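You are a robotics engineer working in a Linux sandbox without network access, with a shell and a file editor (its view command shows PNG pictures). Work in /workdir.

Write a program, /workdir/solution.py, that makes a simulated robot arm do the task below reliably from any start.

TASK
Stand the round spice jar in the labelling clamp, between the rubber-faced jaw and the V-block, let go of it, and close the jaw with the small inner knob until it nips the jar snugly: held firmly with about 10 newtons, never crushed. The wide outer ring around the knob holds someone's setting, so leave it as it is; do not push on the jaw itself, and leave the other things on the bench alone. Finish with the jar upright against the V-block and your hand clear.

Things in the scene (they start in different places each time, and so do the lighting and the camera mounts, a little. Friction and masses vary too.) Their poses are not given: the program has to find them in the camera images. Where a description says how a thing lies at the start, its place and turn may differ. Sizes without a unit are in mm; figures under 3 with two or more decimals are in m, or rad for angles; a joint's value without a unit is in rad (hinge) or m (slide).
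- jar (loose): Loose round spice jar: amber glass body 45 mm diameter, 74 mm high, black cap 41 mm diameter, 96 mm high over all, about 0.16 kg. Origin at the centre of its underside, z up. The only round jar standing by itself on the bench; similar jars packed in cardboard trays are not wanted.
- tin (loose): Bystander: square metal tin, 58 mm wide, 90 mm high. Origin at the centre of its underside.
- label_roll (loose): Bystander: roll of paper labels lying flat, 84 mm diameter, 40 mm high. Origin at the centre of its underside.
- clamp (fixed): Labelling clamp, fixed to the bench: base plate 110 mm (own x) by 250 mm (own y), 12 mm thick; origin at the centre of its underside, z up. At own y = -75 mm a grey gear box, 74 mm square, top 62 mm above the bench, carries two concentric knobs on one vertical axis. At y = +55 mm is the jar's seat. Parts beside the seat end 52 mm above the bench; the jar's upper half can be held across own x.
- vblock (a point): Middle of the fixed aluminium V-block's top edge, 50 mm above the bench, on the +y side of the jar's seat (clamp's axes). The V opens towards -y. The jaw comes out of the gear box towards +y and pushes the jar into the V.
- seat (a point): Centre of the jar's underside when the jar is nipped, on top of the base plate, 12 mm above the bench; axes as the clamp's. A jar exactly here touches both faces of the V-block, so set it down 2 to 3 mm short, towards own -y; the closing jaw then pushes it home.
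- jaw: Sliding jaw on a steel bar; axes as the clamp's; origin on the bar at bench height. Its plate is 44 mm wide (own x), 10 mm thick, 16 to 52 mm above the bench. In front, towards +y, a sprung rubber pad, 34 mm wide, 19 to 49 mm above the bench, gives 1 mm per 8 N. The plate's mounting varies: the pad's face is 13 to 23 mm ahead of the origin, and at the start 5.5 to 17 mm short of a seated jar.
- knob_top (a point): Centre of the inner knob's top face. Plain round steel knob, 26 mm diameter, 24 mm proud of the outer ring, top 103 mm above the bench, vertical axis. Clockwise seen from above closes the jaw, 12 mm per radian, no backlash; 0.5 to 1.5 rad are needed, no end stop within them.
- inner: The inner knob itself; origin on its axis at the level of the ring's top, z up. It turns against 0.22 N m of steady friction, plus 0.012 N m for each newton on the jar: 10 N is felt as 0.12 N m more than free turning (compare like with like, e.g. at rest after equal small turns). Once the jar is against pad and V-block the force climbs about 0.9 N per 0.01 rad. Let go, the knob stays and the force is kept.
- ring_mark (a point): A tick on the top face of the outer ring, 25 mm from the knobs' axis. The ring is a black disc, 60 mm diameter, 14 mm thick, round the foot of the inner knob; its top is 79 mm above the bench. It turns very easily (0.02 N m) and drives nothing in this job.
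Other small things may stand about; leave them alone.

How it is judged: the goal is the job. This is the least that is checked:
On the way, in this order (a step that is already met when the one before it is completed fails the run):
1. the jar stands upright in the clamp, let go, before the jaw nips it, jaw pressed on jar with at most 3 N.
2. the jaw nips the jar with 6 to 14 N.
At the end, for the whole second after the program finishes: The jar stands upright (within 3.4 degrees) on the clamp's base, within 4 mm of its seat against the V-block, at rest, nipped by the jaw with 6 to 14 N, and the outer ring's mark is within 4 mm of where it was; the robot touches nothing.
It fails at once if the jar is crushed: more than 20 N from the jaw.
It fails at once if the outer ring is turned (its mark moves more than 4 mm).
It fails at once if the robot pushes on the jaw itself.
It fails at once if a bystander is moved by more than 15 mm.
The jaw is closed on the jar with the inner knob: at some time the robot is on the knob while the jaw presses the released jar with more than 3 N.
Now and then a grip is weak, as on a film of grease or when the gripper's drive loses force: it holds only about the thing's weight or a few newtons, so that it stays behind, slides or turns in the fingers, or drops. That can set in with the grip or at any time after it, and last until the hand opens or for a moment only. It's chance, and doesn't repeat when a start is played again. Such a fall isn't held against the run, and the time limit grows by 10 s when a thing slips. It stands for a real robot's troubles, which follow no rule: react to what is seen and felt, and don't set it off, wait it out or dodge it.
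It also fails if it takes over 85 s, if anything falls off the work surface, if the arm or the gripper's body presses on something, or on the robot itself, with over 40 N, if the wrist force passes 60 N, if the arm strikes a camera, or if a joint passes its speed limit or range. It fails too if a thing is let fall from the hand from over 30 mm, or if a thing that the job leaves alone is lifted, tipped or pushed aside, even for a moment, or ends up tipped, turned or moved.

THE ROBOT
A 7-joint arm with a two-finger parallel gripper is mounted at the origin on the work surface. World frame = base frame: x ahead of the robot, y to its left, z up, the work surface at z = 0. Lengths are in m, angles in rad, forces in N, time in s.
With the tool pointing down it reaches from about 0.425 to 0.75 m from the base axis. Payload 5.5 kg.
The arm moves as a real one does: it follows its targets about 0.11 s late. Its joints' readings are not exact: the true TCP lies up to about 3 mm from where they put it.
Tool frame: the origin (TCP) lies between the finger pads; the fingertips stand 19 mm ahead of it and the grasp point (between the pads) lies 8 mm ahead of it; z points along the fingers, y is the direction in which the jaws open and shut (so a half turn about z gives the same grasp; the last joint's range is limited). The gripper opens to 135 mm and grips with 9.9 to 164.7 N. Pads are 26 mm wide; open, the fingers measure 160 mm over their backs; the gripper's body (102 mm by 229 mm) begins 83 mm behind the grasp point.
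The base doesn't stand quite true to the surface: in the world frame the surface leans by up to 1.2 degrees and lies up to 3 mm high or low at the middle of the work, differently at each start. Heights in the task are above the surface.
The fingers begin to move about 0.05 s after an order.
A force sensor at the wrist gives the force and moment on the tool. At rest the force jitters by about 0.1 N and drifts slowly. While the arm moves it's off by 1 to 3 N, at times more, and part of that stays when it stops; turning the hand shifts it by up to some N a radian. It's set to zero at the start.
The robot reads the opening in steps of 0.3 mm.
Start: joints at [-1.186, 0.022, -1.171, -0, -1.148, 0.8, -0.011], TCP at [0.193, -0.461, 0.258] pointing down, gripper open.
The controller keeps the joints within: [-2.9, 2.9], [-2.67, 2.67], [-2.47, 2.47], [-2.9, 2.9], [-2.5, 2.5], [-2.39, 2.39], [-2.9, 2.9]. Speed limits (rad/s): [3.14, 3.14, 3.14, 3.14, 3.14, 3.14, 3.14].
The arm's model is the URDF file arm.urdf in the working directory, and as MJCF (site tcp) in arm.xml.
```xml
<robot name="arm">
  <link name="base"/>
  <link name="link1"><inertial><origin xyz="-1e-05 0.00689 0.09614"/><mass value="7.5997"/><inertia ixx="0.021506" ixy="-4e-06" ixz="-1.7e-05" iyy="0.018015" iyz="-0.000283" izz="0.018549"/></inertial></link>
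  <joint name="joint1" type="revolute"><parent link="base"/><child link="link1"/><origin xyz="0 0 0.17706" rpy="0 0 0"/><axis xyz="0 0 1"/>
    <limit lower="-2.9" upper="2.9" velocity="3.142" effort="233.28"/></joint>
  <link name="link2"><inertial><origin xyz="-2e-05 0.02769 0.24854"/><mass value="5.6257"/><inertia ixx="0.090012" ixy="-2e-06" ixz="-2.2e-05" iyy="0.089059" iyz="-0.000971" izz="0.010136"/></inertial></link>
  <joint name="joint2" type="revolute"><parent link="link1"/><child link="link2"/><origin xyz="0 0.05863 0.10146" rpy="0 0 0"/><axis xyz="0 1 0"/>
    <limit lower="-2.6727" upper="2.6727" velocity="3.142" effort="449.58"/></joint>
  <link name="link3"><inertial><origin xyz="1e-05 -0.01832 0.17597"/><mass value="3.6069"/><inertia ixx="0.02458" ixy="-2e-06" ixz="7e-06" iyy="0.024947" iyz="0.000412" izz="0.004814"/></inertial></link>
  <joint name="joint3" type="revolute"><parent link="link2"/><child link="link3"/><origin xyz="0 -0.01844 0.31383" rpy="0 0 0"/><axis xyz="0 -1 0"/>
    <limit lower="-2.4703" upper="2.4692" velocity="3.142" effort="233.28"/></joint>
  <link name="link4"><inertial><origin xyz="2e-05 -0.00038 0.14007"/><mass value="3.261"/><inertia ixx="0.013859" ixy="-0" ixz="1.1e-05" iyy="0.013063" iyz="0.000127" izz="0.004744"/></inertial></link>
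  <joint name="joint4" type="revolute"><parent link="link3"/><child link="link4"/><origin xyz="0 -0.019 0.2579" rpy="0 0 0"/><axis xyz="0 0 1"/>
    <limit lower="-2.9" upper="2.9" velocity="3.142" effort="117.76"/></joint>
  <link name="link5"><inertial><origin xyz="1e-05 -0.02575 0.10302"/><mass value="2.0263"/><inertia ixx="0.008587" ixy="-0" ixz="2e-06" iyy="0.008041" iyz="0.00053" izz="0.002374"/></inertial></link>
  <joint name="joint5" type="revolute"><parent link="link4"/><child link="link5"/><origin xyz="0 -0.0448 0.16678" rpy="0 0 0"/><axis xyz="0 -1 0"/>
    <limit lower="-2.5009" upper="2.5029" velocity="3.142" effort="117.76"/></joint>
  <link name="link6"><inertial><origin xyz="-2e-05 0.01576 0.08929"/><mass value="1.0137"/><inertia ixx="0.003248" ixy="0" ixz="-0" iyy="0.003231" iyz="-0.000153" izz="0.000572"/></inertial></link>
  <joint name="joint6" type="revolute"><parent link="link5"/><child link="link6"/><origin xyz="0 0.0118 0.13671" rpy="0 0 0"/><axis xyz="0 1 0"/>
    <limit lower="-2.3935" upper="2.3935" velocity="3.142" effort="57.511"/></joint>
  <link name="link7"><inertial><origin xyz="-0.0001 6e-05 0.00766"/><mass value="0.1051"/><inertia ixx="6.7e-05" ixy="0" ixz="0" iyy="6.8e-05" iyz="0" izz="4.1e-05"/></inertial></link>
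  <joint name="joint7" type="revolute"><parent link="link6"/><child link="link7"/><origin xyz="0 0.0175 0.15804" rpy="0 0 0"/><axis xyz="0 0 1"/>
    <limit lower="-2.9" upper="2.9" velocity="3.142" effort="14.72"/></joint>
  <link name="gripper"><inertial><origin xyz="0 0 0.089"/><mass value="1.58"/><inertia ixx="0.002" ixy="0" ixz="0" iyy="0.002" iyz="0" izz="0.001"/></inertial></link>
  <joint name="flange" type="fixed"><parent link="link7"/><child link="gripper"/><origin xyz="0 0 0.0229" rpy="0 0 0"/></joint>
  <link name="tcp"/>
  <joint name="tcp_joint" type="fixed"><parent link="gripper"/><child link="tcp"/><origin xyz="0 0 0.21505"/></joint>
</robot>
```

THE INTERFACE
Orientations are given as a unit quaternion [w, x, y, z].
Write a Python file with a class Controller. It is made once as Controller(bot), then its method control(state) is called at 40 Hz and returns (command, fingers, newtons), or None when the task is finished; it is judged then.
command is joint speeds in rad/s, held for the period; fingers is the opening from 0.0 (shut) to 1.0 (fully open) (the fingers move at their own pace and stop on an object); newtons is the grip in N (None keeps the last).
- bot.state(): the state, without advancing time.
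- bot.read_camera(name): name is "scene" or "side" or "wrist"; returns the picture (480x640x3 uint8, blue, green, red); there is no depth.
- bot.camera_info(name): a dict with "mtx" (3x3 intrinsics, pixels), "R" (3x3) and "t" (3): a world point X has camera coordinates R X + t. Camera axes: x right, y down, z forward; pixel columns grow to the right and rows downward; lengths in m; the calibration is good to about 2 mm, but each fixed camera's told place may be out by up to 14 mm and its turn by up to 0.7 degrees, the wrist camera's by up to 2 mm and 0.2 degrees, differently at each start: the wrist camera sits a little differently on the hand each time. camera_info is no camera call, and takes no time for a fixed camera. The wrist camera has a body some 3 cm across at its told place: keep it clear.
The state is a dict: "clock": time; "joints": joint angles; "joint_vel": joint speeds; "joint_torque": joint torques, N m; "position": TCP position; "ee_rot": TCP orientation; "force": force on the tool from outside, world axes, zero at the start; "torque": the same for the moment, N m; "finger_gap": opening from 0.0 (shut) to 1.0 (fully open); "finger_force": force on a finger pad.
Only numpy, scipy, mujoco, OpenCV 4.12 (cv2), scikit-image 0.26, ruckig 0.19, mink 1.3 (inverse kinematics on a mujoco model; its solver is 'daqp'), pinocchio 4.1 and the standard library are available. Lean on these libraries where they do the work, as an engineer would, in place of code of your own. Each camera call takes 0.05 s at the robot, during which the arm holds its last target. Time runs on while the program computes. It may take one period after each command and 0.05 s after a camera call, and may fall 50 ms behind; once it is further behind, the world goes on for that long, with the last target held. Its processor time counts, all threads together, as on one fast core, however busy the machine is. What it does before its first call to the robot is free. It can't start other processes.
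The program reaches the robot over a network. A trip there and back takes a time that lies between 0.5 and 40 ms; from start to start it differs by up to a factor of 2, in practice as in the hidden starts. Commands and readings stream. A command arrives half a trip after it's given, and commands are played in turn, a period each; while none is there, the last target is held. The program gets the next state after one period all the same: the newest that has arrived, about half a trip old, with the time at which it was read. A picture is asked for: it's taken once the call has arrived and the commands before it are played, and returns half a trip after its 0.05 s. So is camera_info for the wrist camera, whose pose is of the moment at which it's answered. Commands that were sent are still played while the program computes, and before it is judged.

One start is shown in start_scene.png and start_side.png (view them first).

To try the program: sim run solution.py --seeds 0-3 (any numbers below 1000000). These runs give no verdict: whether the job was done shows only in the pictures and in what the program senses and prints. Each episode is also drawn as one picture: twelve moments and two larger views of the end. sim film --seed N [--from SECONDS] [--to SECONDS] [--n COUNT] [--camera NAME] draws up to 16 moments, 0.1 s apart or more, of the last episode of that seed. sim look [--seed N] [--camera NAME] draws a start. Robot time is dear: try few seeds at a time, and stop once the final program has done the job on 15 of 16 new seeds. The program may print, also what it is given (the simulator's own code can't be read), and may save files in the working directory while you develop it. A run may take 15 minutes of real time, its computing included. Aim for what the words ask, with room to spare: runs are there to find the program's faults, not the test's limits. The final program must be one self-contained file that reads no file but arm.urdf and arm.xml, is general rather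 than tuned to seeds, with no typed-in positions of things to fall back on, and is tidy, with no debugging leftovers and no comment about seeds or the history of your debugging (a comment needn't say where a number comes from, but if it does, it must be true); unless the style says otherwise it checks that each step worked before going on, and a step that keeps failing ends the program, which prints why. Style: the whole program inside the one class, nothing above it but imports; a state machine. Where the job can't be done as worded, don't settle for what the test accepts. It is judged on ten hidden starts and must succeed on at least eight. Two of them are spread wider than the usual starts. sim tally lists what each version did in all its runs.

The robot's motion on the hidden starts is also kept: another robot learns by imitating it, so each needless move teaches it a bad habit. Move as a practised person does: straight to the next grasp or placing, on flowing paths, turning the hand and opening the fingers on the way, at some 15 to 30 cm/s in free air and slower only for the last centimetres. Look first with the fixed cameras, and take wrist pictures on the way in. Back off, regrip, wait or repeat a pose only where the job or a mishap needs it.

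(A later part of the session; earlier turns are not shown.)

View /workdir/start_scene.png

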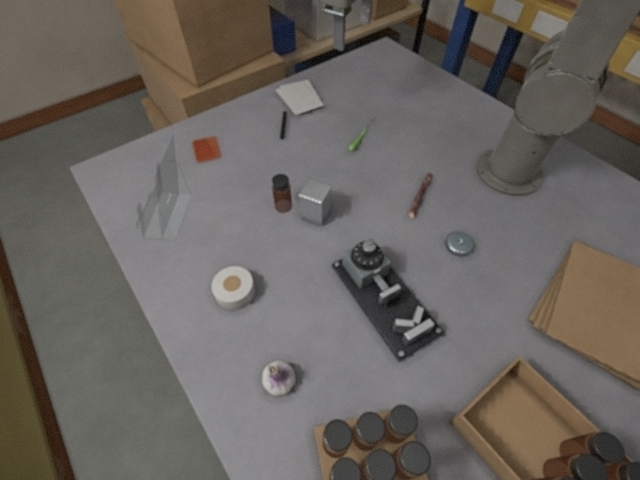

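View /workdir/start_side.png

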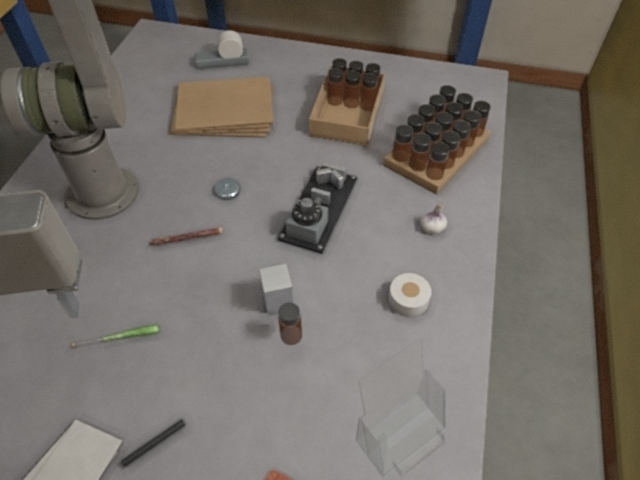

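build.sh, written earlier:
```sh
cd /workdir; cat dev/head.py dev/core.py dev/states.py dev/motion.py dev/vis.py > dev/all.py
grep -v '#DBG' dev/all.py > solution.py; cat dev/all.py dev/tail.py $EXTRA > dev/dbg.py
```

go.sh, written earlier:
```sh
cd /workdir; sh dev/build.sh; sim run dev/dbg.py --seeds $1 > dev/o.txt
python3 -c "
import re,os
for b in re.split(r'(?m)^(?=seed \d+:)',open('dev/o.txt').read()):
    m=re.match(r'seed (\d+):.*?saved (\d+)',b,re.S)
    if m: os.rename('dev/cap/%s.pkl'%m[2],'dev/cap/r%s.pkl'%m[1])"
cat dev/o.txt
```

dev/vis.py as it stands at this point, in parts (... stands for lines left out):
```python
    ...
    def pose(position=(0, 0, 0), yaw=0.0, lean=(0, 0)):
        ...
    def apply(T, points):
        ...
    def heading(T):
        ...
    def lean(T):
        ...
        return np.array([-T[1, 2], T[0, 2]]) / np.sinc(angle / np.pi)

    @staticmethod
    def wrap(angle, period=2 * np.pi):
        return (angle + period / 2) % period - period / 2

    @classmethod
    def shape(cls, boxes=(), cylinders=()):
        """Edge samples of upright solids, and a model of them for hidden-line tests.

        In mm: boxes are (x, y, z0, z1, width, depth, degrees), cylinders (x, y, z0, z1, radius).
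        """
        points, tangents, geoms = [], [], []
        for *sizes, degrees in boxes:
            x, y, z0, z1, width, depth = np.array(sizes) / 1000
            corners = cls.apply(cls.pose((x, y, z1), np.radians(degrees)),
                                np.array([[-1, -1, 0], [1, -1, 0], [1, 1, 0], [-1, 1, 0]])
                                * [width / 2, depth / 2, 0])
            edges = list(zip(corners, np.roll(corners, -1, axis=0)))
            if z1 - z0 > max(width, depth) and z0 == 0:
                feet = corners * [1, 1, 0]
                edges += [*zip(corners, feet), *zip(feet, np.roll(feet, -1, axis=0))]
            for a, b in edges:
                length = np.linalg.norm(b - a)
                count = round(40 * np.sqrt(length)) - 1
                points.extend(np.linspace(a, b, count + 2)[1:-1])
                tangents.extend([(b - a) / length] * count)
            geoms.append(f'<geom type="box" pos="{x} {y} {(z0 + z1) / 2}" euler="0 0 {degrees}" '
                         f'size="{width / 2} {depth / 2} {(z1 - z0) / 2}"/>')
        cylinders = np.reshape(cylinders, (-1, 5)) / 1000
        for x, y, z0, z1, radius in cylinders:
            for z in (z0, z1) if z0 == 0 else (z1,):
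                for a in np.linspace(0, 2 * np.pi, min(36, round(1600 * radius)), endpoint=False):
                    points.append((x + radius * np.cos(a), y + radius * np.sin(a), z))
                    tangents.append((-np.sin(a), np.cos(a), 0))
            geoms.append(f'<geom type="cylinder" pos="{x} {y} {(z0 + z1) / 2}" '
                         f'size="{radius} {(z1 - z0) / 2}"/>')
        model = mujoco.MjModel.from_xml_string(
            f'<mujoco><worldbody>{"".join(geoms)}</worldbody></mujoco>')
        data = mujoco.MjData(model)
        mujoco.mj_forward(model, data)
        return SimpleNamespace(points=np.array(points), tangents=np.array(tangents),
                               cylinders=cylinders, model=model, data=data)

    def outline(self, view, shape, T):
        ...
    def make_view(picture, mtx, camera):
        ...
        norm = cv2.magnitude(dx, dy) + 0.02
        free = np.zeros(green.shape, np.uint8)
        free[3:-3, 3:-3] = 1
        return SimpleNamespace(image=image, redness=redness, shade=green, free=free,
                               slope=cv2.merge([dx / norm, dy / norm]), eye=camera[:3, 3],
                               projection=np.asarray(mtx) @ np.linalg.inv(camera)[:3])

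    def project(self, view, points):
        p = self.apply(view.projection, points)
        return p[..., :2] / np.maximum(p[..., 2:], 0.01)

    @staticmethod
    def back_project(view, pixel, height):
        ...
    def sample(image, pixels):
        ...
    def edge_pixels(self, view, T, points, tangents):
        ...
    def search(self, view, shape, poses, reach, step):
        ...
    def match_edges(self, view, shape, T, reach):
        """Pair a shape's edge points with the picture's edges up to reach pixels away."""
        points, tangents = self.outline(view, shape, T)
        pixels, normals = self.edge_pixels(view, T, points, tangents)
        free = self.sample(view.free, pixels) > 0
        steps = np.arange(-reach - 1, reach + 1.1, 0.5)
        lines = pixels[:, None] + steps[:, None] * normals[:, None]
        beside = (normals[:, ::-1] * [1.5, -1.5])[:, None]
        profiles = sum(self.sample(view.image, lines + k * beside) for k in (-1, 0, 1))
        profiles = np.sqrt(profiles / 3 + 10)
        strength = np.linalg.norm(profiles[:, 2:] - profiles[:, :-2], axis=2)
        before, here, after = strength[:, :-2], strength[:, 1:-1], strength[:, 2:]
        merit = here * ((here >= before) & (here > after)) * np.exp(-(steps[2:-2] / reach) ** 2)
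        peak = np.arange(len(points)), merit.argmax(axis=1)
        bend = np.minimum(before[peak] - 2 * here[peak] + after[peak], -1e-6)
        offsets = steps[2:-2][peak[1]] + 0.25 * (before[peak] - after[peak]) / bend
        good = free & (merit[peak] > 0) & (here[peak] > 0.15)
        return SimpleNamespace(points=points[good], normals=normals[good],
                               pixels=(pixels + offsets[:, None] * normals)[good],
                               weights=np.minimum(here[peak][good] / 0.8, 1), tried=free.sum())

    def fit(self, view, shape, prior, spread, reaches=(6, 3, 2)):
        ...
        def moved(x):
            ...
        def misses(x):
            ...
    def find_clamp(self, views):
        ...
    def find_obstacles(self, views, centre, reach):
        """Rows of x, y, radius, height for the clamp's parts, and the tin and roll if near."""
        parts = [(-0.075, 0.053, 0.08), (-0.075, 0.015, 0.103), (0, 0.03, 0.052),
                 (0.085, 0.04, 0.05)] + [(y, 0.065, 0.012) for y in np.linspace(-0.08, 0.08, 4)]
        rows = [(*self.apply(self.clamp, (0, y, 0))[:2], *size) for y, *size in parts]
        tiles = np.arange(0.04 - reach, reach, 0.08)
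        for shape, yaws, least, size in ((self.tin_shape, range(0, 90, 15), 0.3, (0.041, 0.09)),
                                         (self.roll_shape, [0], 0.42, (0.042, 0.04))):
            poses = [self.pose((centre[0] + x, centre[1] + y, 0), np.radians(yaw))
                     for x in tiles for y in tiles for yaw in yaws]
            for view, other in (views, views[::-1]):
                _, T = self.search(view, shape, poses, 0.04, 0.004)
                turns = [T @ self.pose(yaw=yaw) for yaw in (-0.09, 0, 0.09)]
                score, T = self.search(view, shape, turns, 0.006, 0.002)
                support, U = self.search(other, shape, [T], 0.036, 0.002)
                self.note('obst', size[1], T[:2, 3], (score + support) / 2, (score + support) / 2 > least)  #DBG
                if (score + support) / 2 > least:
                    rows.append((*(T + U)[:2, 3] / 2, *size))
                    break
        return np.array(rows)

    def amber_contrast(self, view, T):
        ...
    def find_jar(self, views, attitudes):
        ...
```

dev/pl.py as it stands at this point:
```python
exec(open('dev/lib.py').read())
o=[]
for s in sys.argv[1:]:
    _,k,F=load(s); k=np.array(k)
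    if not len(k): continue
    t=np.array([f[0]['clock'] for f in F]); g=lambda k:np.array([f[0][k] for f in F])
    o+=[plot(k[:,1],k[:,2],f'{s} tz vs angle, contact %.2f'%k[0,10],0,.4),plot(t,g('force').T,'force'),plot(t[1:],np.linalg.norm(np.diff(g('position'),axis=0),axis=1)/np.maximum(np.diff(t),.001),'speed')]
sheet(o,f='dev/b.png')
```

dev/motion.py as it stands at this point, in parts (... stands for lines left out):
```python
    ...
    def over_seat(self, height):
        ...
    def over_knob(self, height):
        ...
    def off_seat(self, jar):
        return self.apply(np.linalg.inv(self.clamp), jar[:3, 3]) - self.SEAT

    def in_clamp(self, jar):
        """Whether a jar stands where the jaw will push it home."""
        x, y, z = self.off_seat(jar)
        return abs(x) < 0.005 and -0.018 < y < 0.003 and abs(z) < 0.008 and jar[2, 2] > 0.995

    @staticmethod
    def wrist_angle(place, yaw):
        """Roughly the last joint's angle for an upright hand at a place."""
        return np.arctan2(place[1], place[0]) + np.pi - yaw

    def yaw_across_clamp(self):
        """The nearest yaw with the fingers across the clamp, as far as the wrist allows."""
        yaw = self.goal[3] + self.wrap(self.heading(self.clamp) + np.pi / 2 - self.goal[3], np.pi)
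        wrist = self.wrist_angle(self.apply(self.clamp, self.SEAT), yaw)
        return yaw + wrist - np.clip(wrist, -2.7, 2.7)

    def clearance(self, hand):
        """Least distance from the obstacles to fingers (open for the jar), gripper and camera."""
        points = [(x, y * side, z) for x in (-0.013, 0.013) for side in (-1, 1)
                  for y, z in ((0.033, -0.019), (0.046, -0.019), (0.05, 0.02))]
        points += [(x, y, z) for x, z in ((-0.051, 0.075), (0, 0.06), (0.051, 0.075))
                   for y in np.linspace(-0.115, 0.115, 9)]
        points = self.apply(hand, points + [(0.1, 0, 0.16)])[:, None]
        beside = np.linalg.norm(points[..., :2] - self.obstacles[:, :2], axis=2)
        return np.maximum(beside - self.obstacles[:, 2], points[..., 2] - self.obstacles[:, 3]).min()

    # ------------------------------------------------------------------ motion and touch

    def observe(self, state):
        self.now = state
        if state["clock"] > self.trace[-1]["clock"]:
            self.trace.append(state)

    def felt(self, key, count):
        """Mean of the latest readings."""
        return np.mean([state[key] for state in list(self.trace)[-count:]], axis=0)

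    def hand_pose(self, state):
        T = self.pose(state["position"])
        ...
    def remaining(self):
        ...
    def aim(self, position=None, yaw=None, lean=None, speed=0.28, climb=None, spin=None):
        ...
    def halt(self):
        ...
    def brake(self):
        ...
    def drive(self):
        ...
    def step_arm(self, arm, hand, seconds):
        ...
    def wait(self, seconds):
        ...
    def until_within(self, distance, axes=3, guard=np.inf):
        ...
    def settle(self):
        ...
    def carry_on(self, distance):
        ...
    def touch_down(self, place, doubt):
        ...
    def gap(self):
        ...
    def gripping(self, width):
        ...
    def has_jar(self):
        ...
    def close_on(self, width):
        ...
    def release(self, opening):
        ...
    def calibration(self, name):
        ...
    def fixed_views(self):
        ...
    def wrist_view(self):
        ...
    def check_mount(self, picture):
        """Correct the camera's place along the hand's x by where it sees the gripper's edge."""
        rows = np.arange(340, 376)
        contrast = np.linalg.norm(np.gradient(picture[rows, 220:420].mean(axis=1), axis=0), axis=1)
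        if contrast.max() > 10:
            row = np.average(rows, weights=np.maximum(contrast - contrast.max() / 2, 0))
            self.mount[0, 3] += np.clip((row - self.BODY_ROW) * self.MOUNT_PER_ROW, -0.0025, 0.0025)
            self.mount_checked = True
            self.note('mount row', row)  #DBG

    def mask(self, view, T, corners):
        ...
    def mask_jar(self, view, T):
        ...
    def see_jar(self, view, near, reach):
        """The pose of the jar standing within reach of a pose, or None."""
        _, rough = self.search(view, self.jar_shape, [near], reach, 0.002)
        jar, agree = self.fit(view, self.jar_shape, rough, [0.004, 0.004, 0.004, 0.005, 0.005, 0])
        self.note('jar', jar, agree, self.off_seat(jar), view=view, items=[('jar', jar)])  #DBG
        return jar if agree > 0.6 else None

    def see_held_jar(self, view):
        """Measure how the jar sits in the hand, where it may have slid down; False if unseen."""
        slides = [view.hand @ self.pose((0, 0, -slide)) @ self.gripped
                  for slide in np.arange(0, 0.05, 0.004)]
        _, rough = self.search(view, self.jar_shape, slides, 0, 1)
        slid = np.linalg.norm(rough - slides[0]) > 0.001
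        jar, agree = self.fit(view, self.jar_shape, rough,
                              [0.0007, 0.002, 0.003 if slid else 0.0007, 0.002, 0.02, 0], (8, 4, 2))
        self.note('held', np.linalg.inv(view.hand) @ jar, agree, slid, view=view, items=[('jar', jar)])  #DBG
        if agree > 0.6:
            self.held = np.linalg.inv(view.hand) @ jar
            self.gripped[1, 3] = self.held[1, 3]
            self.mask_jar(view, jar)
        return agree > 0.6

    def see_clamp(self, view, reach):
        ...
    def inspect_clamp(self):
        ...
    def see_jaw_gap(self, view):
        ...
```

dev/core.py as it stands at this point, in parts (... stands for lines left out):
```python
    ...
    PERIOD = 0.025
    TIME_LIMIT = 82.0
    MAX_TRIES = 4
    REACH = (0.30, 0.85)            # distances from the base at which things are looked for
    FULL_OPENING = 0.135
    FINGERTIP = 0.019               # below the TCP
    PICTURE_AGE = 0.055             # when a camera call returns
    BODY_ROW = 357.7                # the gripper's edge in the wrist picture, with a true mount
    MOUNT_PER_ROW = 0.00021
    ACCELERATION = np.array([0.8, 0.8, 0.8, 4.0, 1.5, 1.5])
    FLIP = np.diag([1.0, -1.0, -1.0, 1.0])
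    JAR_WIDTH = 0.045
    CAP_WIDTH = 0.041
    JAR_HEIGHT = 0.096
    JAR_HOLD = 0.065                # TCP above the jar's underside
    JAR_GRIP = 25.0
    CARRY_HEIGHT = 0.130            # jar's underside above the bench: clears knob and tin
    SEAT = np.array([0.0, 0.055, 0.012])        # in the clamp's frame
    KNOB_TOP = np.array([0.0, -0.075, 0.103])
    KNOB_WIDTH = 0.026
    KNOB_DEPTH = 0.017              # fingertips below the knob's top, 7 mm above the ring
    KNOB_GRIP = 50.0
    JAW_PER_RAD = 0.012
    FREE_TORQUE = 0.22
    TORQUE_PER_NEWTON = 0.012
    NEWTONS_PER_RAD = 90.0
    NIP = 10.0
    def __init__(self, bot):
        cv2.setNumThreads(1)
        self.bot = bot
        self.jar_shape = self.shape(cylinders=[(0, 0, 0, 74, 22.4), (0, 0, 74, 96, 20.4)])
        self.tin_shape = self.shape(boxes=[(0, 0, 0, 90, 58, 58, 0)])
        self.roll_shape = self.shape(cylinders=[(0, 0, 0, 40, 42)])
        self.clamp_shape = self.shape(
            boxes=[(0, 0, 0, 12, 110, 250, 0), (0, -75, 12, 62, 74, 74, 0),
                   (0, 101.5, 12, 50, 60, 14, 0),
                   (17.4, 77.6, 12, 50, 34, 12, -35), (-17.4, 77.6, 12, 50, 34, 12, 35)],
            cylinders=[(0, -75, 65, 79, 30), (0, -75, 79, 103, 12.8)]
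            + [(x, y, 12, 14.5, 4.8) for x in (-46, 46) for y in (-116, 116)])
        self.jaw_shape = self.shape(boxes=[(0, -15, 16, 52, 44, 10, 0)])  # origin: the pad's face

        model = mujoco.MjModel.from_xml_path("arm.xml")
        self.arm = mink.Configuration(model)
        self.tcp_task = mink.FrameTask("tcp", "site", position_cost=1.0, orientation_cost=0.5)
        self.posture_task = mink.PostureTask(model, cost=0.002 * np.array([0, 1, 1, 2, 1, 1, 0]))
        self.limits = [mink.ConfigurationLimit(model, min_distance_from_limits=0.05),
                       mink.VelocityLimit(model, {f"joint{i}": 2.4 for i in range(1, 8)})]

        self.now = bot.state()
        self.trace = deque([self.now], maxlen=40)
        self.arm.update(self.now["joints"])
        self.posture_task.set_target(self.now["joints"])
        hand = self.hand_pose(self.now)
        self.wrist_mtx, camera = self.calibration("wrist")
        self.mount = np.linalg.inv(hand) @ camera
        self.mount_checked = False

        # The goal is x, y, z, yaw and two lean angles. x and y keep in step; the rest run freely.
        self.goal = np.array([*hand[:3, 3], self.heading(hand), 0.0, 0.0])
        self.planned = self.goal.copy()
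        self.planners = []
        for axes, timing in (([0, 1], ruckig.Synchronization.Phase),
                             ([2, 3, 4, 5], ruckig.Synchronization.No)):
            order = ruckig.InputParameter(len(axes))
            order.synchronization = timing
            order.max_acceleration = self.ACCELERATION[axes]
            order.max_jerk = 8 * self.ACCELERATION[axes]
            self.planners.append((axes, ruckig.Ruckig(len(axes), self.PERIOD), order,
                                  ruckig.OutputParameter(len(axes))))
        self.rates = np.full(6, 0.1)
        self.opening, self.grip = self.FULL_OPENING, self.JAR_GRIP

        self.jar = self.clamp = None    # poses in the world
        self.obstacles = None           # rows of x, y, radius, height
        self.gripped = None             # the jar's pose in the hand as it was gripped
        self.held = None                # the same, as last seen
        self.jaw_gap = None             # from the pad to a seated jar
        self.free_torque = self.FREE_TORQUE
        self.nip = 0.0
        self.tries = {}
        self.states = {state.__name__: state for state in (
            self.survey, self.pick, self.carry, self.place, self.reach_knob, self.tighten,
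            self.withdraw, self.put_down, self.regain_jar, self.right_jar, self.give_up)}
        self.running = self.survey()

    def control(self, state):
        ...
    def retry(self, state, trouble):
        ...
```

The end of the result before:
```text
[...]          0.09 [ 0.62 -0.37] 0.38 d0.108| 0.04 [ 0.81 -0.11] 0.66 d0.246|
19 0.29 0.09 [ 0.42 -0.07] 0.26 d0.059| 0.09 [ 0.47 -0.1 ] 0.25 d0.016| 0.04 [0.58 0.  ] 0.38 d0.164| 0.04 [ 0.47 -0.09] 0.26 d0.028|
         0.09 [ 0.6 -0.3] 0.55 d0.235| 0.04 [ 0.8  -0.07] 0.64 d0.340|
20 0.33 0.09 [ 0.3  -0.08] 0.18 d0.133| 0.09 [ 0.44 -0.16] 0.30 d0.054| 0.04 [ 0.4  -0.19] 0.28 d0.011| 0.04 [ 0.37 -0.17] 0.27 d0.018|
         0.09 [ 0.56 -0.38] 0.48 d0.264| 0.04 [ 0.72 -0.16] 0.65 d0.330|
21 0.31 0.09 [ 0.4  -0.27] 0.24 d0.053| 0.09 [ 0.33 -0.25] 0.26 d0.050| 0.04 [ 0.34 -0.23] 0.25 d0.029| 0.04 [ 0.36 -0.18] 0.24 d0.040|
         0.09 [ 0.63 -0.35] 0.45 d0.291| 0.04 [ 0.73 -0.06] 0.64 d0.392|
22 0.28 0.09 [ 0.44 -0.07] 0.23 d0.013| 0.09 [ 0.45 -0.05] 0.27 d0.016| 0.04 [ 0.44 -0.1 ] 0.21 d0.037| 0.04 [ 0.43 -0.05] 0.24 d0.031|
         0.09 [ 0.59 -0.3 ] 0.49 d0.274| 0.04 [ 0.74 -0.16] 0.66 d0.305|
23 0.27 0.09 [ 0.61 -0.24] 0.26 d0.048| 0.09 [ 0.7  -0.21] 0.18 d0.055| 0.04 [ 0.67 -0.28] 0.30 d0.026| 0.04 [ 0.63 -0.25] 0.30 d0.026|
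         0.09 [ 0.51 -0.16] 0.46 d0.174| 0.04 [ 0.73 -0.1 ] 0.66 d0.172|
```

```bash
cd /workdir; sed -i 's/15), 0.3, (0.041/15), 0.32, (0.041/; s/\[0\], 0.42,/[0], 0.48,/' dev/vis.py; sed -i "/note('obst'/d" dev/vis.py; sh dev/go.sh 0-3; python3 dev/pl.py 0 1 2 3
```

View /workdir/dev/b.png

```text
seed 0: ran (7.45 s, 0.42 s of it while the program computed)
  peaks (forces smoothed over 0.04 s; joint_speed as a share of its limit): {'wrist_N': 3.91, 'joint_speed': 0.32}
  printed:
    0.52 state pick
    0.52 yaw 0.0 0.2086
    2.33 mount row 360.4291
    2.33 jar <[ 633.6 -284.6   -1.8] y0.000 l[ 0.009 -0.002]> 0.9515 [ 0.3229 -0.3652 -0.0138]
    3.07 jar <[ 633.2 -284.5   -3.9] y0.000 l[0.012 0.002]> 0.9808 [ 0.3225 -0.3652 -0.0159]
    3.82 state carry
    6.10 held <[  0.2   0.4 -65.6] y-0.000 l[ 0.   -0.02]> 0.8947 False
    6.10 clamp <[482.7 133.8  -0.2] y-0.446 l[ 0.002 -0.002]> 0.7707 [0.5064 0.1834 0.0119] [0.4502 0.066  0.1026]
    Traceback (most recent call last):
      File "/workdir/dev/dbg.py", line 925, in control
        try: r=super().control(st)
               ~~~~~~~~~~~~~~~^^^^
      File "/workdir/dev/dbg.py", line 116, in control
        next(self.running)
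        ~~~~^^^^^^^^^^^^^^
      File "/workdir/dev/dbg.py", line 196, in carry
        self.jaw_gap = self.see_jaw_gap(view)
                       ~~~~~~~~~~~~~~~~^^^^^^
      File "/workdir/dev/dbg.py", line 628, in see_jaw_gap
        jaw, agree = self.fit([view], self.jaw_shape, rough, [0.0005, 0.002, 0, 0, 0, 0], (3, 2))
                     ~~~~~~~~^^^^^^^^^^^^^^^^^^^^^^^^^^^^^^^^^^^^^^^^^^^^^^^^^^^^^^^^^^^^^^^^^^^^
      File "/workdir/dev/dbg.py", line 816, in fit
        match = self.match_edges(view, shape, moved(x), reach)
      File "/workdir/dev/dbg.py", line 782, in match_edges
        points, tangents = self.outline(view, shape, T)
                           ~~~~~~~~~~~~^^^^^^^^^^^^^^^^
      File "/workdir/dev/dbg.py", line 701, in outline
        eye = self.apply(np.linalg.inv(T), view.eye)
                                           ^^^^^^^^
    AttributeError: 'list' object has no attribute 'eye'
    
    saved 1799215980518838544
seed 1: ran (6.97 s, 0.39 s of it while the program computed)
  peaks (forces smoothed over 0.04 s; joint_speed as a share of its limit): {'wrist_N': 5.54, 'joint_speed': 0.17}
  printed:
    0.49 state pick
    0.49 yaw 0.0 0.0529
    2.36 jar <[ 629.2 -291.4   -1.7] y0.000 l[0.    0.004]> 0.9753 [-0.1602 -0.3356 -0.0137]
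    2.98 mount row 359.2495
    2.98 jar <[ 627.2 -291.4   -3. ] y0.000 l[-0.001  0.011]> 0.9135 [-0.162  -0.3348 -0.015 ]
    3.73 state carry
    5.62 held <[  0.8   1.8 -66. ] y-0.000 l[ 0.    -0.011]> 0.9268 False
    5.62 clamp <[660.6  39.3   6.3] y0.410 l[-0.001  0.001]> 0.6503 [0.6387 0.0897 0.0183] [ 0.6907 -0.0294  0.1094]
    Traceback (most recent call last):
      File "/workdir/dev/dbg.py", line 925, in control
        try: r=super().control(st)
               ~~~~~~~~~~~~~~~^^^^
      File "/workdir/dev/dbg.py", line 116, in control
        next(self.running)
        ~~~~^^^^^^^^^^^^^^
      File "/workdir/dev/dbg.py", line 196, in carry
        self.jaw_gap = self.see_jaw_gap(view)
                       ~~~~~~~~~~~~~~~~^^^^^^
      File "/workdir/dev/dbg.py", line 628, in see_jaw_gap
        jaw, agree = self.fit([view], self.jaw_shape, rough, [0.0005, 0.002, 0, 0, 0, 0], (3, 2))
                     ~~~~~~~~^^^^^^^^^^^^^^^^^^^^^^^^^^^^^^^^^^^^^^^^^^^^^^^^^^^^^^^^^^^^^^^^^^^^
      File "/workdir/dev/dbg.py", line 816, in fit
        match = self.match_edges(view, shape, moved(x), reach)
      File "/workdir/dev/dbg.py", line 782, in match_edges
        points, tangents = self.outline(view, shape, T)
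                           ~~~~~~~~~~~~^^^^^^^^^^^^^^^^
      File "/workdir/dev/dbg.py", line 701, in outline
        eye = self.apply(np.linalg.inv(T), view.eye)
                                           ^^^^^^^^
    AttributeError: 'list' object has no attribute 'eye'
    
    saved 1799215980855743776
seed 2: ran (7.21 s, 0.41 s of it while the program computed)
  peaks (forces smoothed over 0.04 s; joint_speed as a share of its limit): {'wrist_N': 4.04, 'joint_speed': 0.32}
  printed:
    0.50 state pick
    0.50 yaw 0.0 0.0249
    2.23 jar <[ 578.7 -281.    -6.9] y0.000 l[ 0.005 -0.004]> 0.8155 [ 0.1792 -0.3888 -0.0189]
    3.07 jar <[ 577.5 -280.4   -6.6] y0.000 l[ 0.01  -0.005]> 0.9615 [ 0.1779 -0.3887 -0.0186]
    3.77 state carry
    5.86 mount row 361.1704
    5.86 held <[  1.4   0.1 -65.7] y0.000 l[ 0.    -0.017]> 0.9231 False
    5.86 clamp <[519.6  88.5   0.8] y-0.369 l[ 0.001 -0.002]> 0.7372 [0.5394 0.1398 0.0129] [0.4923 0.0185 0.1037]
    Traceback (most recent call last):
      File "/workdir/dev/dbg.py", line 925, in control
        try: r=super().control(st)
               ~~~~~~~~~~~~~~~^^^^
      File "/workdir/dev/dbg.py", line 116, in control
        next(self.running)
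        ~~~~^^^^^^^^^^^^^^
      File "/workdir/dev/dbg.py", line 196, in carry
        self.jaw_gap = self.see_jaw_gap(view)
                       ~~~~~~~~~~~~~~~~^^^^^^
      File "/workdir/dev/dbg.py", line 628, in see_jaw_gap
        jaw, agree = self.fit([view], self.jaw_shape, rough, [0.0005, 0.002, 0, 0, 0, 0], (3, 2))
                     ~~~~~~~~^^^^^^^^^^^^^^^^^^^^^^^^^^^^^^^^^^^^^^^^^^^^^^^^^^^^^^^^^^^^^^^^^^^^
      File "/workdir/dev/dbg.py", line 816, in fit
        match = self.match_edges(view, shape, moved(x), reach)
      File "/workdir/dev/dbg.py", line 782, in match_edges
        points, tangents = self.outline(view, shape, T)
                           ~~~~~~~~~~~~^^^^^^^^^^^^^^^^
      File "/workdir/dev/dbg.py", line 701, in outline
        eye = self.apply(np.linalg.inv(T), view.eye)
                                           ^^^^^^^^
    AttributeError: 'list' object has no attribute 'eye'
    
    saved 1799215981572500764
seed 3: ran (7.21 s, 0.38 s of it while the program computed)
  peaks (forces smoothed over 0.04 s; joint_speed as a share of its limit): {'wrist_N': 3.85, 'joint_speed': 0.24}
  printed:
    0.47 state pick
    0.47 yaw 0.0 0.05
    2.16 mount row 356.5035
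    2.16 jar <[ 564.3 -258.3   -7.5] y0.000 l[ 0.005 -0.011]> 0.8857 [ 0.0069 -0.4483 -0.0195]
    2.84 jar <[ 562.9 -259.1   -6.5] y-0.000 l[ 0.007 -0.018]> 0.9231 [ 0.0055 -0.449  -0.0185]
    3.67 state carry
    5.85 held <[ -0.2   0.8 -97.9] y-0.000 l[-0.    -0.017]> 0.6032 True
    5.85 clamp <[519.3 141.4  -1.2] y0.067 l[ 0.003 -0.004]> 0.8345 [0.5156 0.1963 0.011 ] [0.524  0.0663 0.1017]
    Traceback (most recent call last):
      File "/workdir/dev/dbg.py", line 925, in control
        try: r=super().control(st)
               ~~~~~~~~~~~~~~~^^^^
      File "/workdir/dev/dbg.py", line 116, in control
        next(self.running)
        ~~~~^^^^^^^^^^^^^^
      File "/workdir/dev/dbg.py", line 196, in carry
        self.jaw_gap = self.see_jaw_gap(view)
                       ~~~~~~~~~~~~~~~~^^^^^^
      File "/workdir/dev/dbg.py", line 628, in see_jaw_gap
        jaw, agree = self.fit([view], self.jaw_shape, rough, [0.0005, 0.002, 0, 0, 0, 0], (3, 2))
                     ~~~~~~~~^^^^^^^^^^^^^^^^^^^^^^^^^^^^^^^^^^^^^^^^^^^^^^^^^^^^^^^^^^^^^^^^^^^^
      File "/workdir/dev/dbg.py", line 816, in fit
        match = self.match_edges(view, shape, moved(x), reach)
      File "/workdir/dev/dbg.py", line 782, in match_edges
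        points, tangents = self.outline(view, shape, T)
                           ~~~~~~~~~~~~^^^^^^^^^^^^^^^^
      File "/workdir/dev/dbg.py", line 701, in outline
        eye = self.apply(np.linalg.inv(T), view.eye)
                                           ^^^^^^^^
    AttributeError: 'list' object has no attribute 'eye'
    
    saved 1799215980002669995
seed 0 drawn, picture: /workdir/pics/film_36_0.png
seed 1 drawn, picture: /workdir/pics/film_36_1.png
seed 2 drawn, picture: /workdir/pics/film_36_2.png
seed 3 drawn, picture: /workdir/pics/film_36_3.png
4 run
Traceback (most recent call last):
  File "/workdir/dev/pl.py", line 8, in <module>
    sheet(o,f='dev/b.png')
    ~~~~~^^^^^^^^^^^^^^^^^
  File "<string>", line 22, in sheet
IndexError: list index out of range
```

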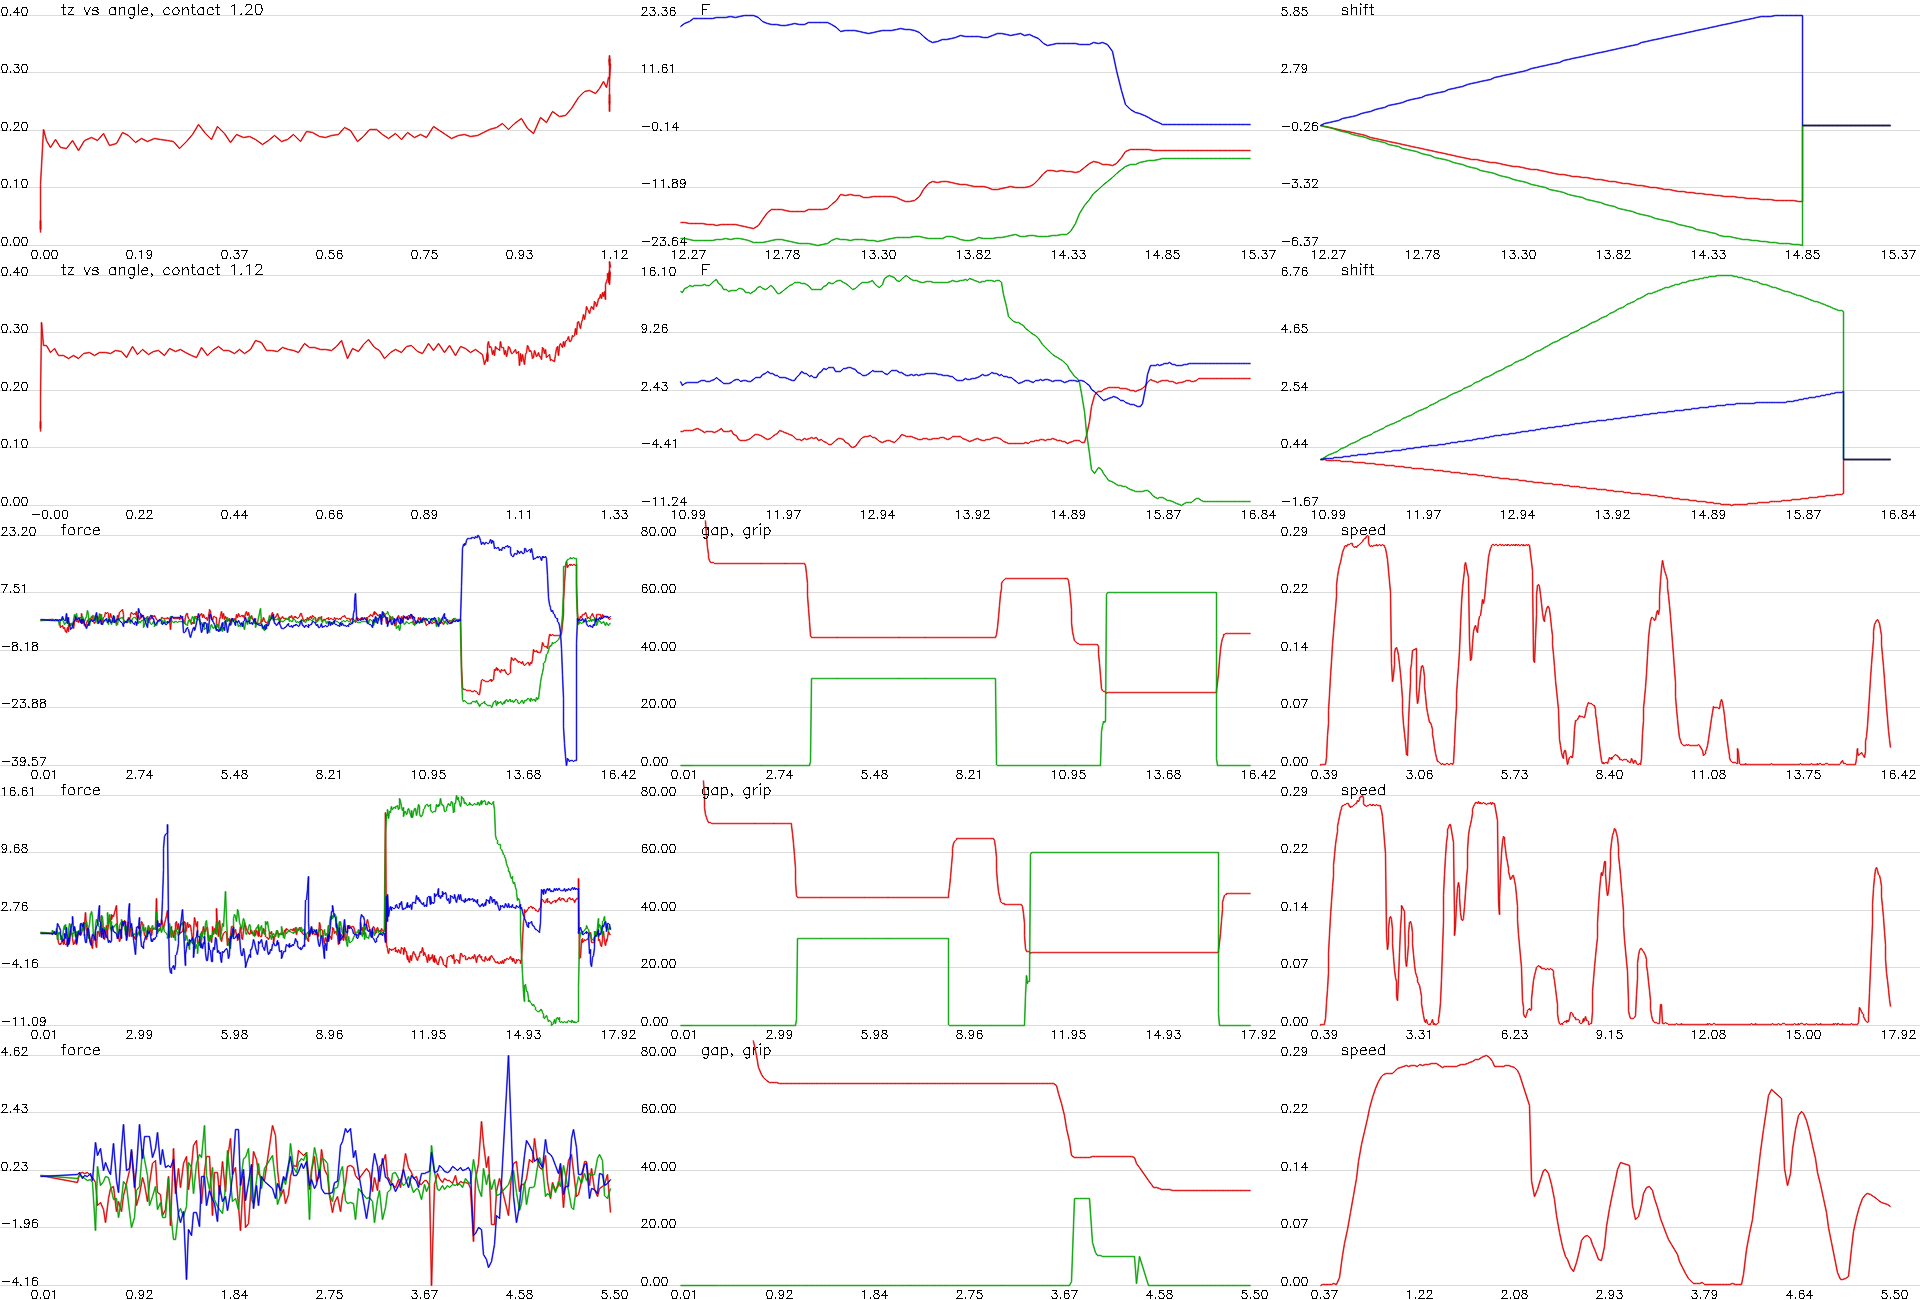

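```bash
cd /workdir; sed -i 's/self.fit(\[view\]/self.fit(view/' dev/motion.py; sh dev/build.sh; python3 - <<'E'
exec(open('dev/lib.py').read())
o=[]
for s in range(4):
  for n in load(s)[0]:
    con=np.linalg.norm(np.gradient(n[2][340:376,220:420].mean(1),axis=0),axis=1); print(s,n[0],con.max().round(1),np.median(con).round(1))
    if n[0]=='held':
        v=view(n); o.append(draw(v,n[7],k=3)[560:,640:1280]); print([round(c.search(v,c.jar_shape,[v.hand@c.pose((0,0,-.066-z))],0,1)[0],2) for z in np.arange(0,.05,.004)])
        print([round(c.fit(v,c.jar_shape,v.hand@c.pose((0,0,-.066-z)),[0.0007, 0.002, 0.002, 0.002, 0.02, 0], (8, 4, 2))[1].item(),2) for z in np.arange(0,.05,.004)])
sheet(o,2)
E
```

View /workdir/dev/a.png

```text
0 jar 17.3 0.3
0 jar 19.3 0.3
0 held 48.0 1.3
[0.15, 0.1, 0.08, 0.07, 0.11, 0.04, 0.07, 0.05, 0.04, 0.09, 0.1, 0.09, 0.08]
[0.89, 0.9, 0.63, 0.5, 0.53, 0.57, 0.62, 0.54, 0.48, 0.5, 0.56, 0.46, 0.49]
0 clamp 48.0 1.3
1 jar 4.6 0.2
1 jar 12.5 0.3
1 held 37.2 0.9
[0.12, 0.07, 0.04, 0.02, -0.01, 0.02, 0.01, 0.03, 0.04, -0.0, 0.03, -0.01, 0.01]
[0.95, 0.95, 0.79, 0.57, 0.57, 0.49, 0.53, 0.49, 0.44, 0.36, 0.43, 0.42, 0.52]
1 clamp 37.2 0.9
2 jar 3.4 0.4
2 jar 4.4 0.3
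2 held 45.5 1.2
[0.19, 0.12, 0.12, 0.09, 0.07, 0.08, 0.06, 0.1, 0.05, 0.07, 0.08, 0.1, 0.07]
[0.9, 0.9, 0.86, 0.65, 0.56, 0.49, 0.54, 0.47, 0.54, 0.49, 0.46, 0.47, 0.41]
2 clamp 45.5 1.2
3 jar 11.1 0.2
3 jar 6.8 0.3
3 held 40.4 1.0
[0.04, 0.01, 0.01, 0.05, 0.1, 0.06, 0.1, 0.14, 0.16, 0.16, 0.12, 0.15, 0.16]
[0.57, 0.51, 0.51, 0.62, 0.59, 0.39, 0.62, 0.64, 0.65, 0.62, 0.62, 0.6, 0.61]
3 clamp 40.4 1.0
```

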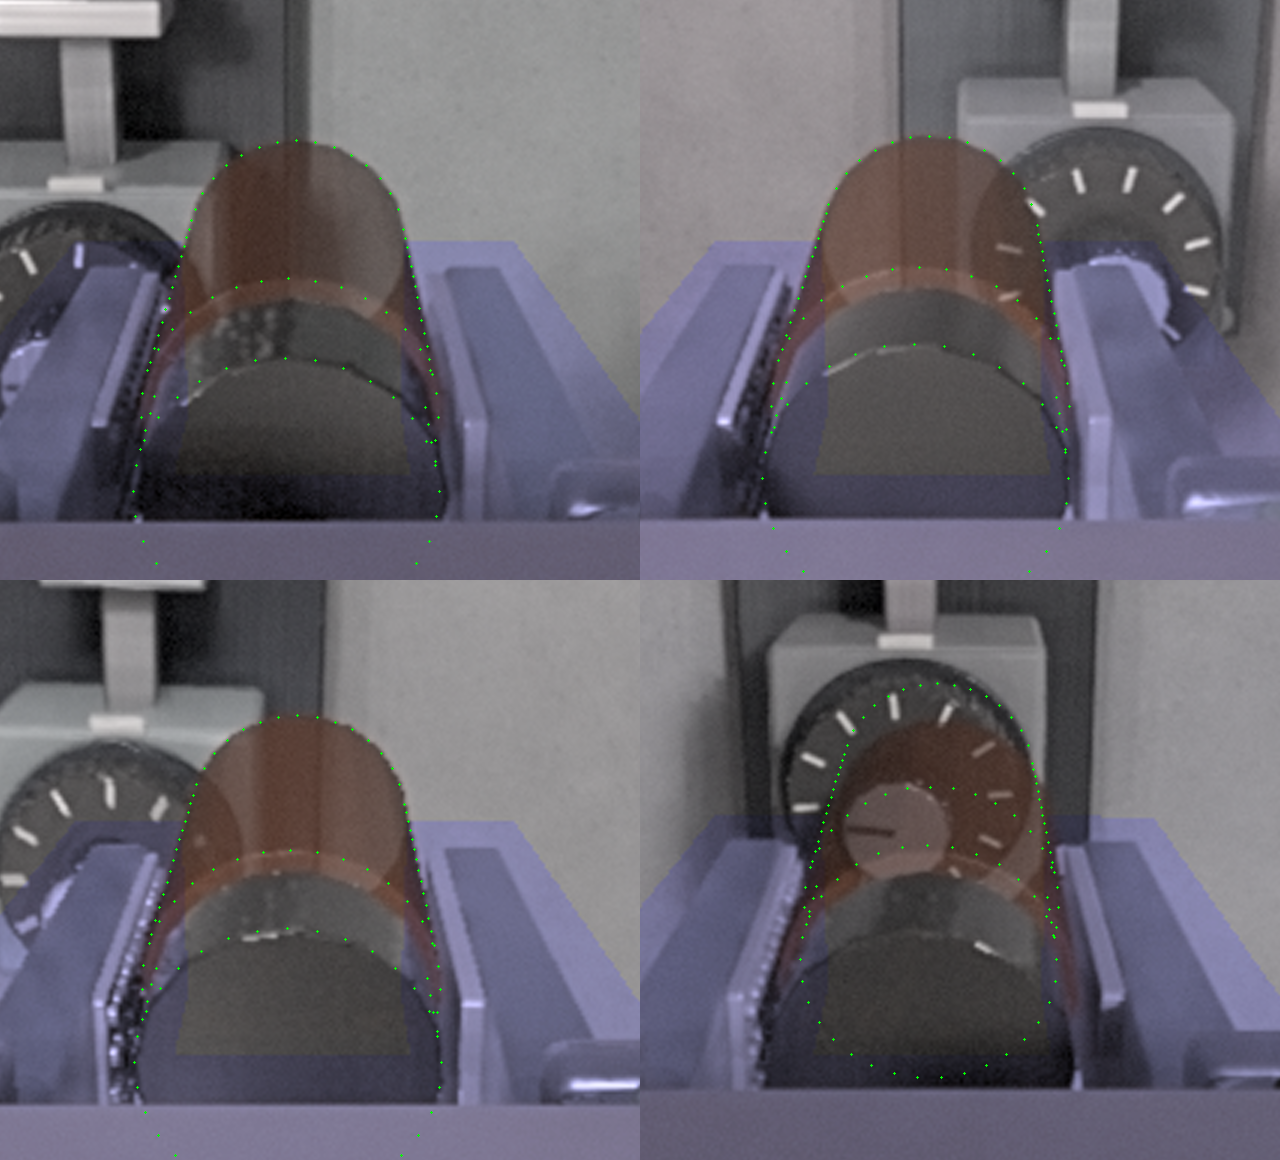

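```bash
cd /workdir; python3 - <<'E'
exec(open('dev/ed.py').read())
f='dev/vis.py'
sub(f,"boxes=(), cylinders=()):","boxes=(), cylinders=(), rims=None):")
sub(f,"z0, z1, radius).\n","z0, z1, radius),\n        rims (x, y, z, radius); the rims are the cylinders' tops unless given.\n")
between(f,"        cylinders = np.reshape","            geoms.append(f'<geom type=\"cyl",'''        cylinders = np.reshape(cylinders, (-1, 5)) / 1000
        for x, y, z, radius in np.array(rims) / 1000 if rims else cylinders[:, [0, 1, 3, 4]]:
            for a in np.linspace(0, 2 * np.pi, min(40, round(1800 * radius)), endpoint=False):
                points.append((x + radius * np.cos(a), y + radius * np.sin(a), z))
                tangents.append((-np.sin(a), np.cos(a), 0))
        for x, y, z0, z1, radius in cylinders:
''')
between(f,"    @staticmethod\n    def make_view","    def project",'''    @staticmethod
    def slope(image, faint):
        """Gradient vectors, of nearly unit length wherever they are well above faint."""
        dx, dy = (cv2.Sobel(image, cv2.CV_32F, i, 1 - i, scale=0.125) for i in (1, 0))
        norm = cv2.magnitude(dx, dy) + faint
        return cv2.merge([dx / norm, dy / norm])

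    def make_view(self, picture, mtx, camera):
        """A picture with its projection; camera is the camera's pose in the world."""
        image = picture.astype(np.float32)
        _, green, red = cv2.split(np.log(cv2.GaussianBlur(image, (0, 0), 1.2) + 20))
        redness = red - green
        redness -= np.median(redness[:345:8, ::8])
        free = np.zeros(green.shape, np.uint8)
        free[3:-3, 3:-3] = 1
        return SimpleNamespace(image=image, redness=redness, slope=self.slope(green, 0.02),
                               free=free, eye=camera[:3, 3],
                               projection=np.asarray(mtx) @ np.linalg.inv(camera)[:3])

    def amber_view(self, view):
        """A view of the amber tint alone: grey things, even behind the glass, drop out."""
        _, green, red = cv2.split(view.image)
        tint = red - green * np.median(red[:345:8, ::8] / (green[:345:8, ::8] + 0.01))
        tint = cv2.GaussianBlur(tint, (0, 0), 0.8)
        return SimpleNamespace(**{**vars(view), "image": np.maximum(400 + 10 * tint, 0),
                                  "slope": self.slope(cv2.blur(tint, (3, 3)), 1.0)})

''')
sub(f,"np.sqrt(profiles / 3 + 10)","np.atleast_3d(np.sqrt(profiles / 3 + 10))")
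f='dev/core.py'
between(f,"        self.jar_shape =","        self.tin_shape",'''        jar = [(0, 0, 0, 74, 22.4), (0, 0, 74, 96, 20.4)]
        self.jar_shape = self.shape(
            cylinders=jar, rims=[(0, 0, 0, 22.4), (0, 0, 74, 22.4), (0, 0, 96, 20.4)])
        self.glass_shape = self.shape(cylinders=jar, rims=[(0, 0, 0, 22.4), (0, 0, 74, 20.4)])
''')
sub(f,"40, 42)])","40, 42)],\n                                     rims=[(0, 0, 0, 42), (0, 0, 40, 42)])")
f='dev/motion.py'
sub(f,"contrast.max() > 10:","contrast.max() > 1 + 5 * np.median(contrast):")
sub(f,"        _, rough = self.search(view, self.jar_shape, slides, 0, 1)","        amber = self.amber_view(view)\n        _, rough = self.search(amber, self.glass_shape, slides, 0, 1)")
sub(f,"self.fit(view, self.jar_shape, rough,\n                              [0.0007","self.fit(amber, self.glass_shape, rough,\n                              [0.0007")
E
sh dev/build.sh; python3 - <<'E'
exec(open('dev/lib.py').read())
o=[]
for s in range(4):
  for n in load(s)[0]:
    if n[0]=='held':
        v=c.amber_view(view(n)); print([round(c.search(v,c.glass_shape,[v.hand@c.pose((0,0,-.066-z))],0,1)[0],2) for z in np.arange(0,.05,.004)])
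        r=[c.fit(v,c.glass_shape,v.hand@c.pose((0,0,-.066-z)),[0.0007, 0.002, 0.003 if z else .0007, 0.002, 0.02, 0], (8, 4, 2)) for z in np.arange(0,.05,.004)]
        print([round(x[1].item(),2) for x in r]); print(*[((np.linalg.inv(v.hand)@x[0])[:3,3]*1e3,c.lean(np.linalg.inv(v.hand)@x[0])) for x in r[:3]])
        v.image=np.dstack([(v.image-350)/2]*3); o.append(draw(v,[('glass',r[0][0])],k=3)[560:,640:1280])
sheet(o,2)
E
```

View /workdir/dev/a.png

```text
[0.24, 0.28, 0.22, 0.16, 0.13, 0.14, 0.14, 0.15, 0.17, 0.14, 0.15, 0.16, 0.16]
[0.94, 0.97, 0.77, 0.72, 0.47, 0.31, 0.33, 0.29, 0.29, 0.28, 0.27, 0.25, 0.23]
(array([  0.201,   0.336, -65.915]), array([ 0.   , -0.034])) (array([ -0.017,   0.391, -67.07 ]), array([ 0.   , -0.037])) (array([ -0.686,   0.567, -69.928]), array([0.   , 0.003]))
[0.26, 0.27, 0.24, 0.15, 0.1, 0.07, 0.07, 0.1, 0.08, 0.11, 0.09, 0.1, 0.13]
[1.0, 0.92, 0.76, 0.61, 0.49, 0.26, 0.15, 0.34, 0.27, 0.25, 0.26, 0.24, 0.22]
(array([  0.742,   1.806, -66.034]), array([ 0.   , -0.024])) (array([  0.291,   1.906, -68.186]), array([ 0.   , -0.028])) (array([ -0.097,   1.921, -70.193]), array([ 0.   , -0.033]))
[0.36, 0.28, 0.33, 0.3, 0.24, 0.22, 0.2, 0.19, 0.21, 0.2, 0.2, 0.23, 0.25]
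[1.0, 1.0, 0.94, 0.67, 0.64, 0.45, 0.27, 0.24, 0.34, 0.32, 0.3, 0.27, 0.25]
(array([  1.374,   0.198, -66.132]), array([ 0.   , -0.035])) (array([  0.84 ,   0.25 , -69.132]), array([ 0.   , -0.042])) (array([  0.406,   0.33 , -71.157]), array([ 0.   , -0.046]))
[0.24, 0.22, 0.2, 0.16, 0.15, 0.14, 0.14, 0.14, 0.16, 0.16, 0.17, 0.17, 0.16]
[0.74, 0.74, 0.63, 0.36, 0.29, 0.21, 0.22, 0.24, 0.17, 0.16, 0.14, 0.18, 0.17]
(array([ -0.302,  -0.206, -65.809]), array([-0.001, -0.026])) (array([ -0.342,  -0.002, -66.242]), array([-0.001, -0.029])) (array([ -0.663,   0.119, -68.474]), array([-0.001, -0.033]))
```

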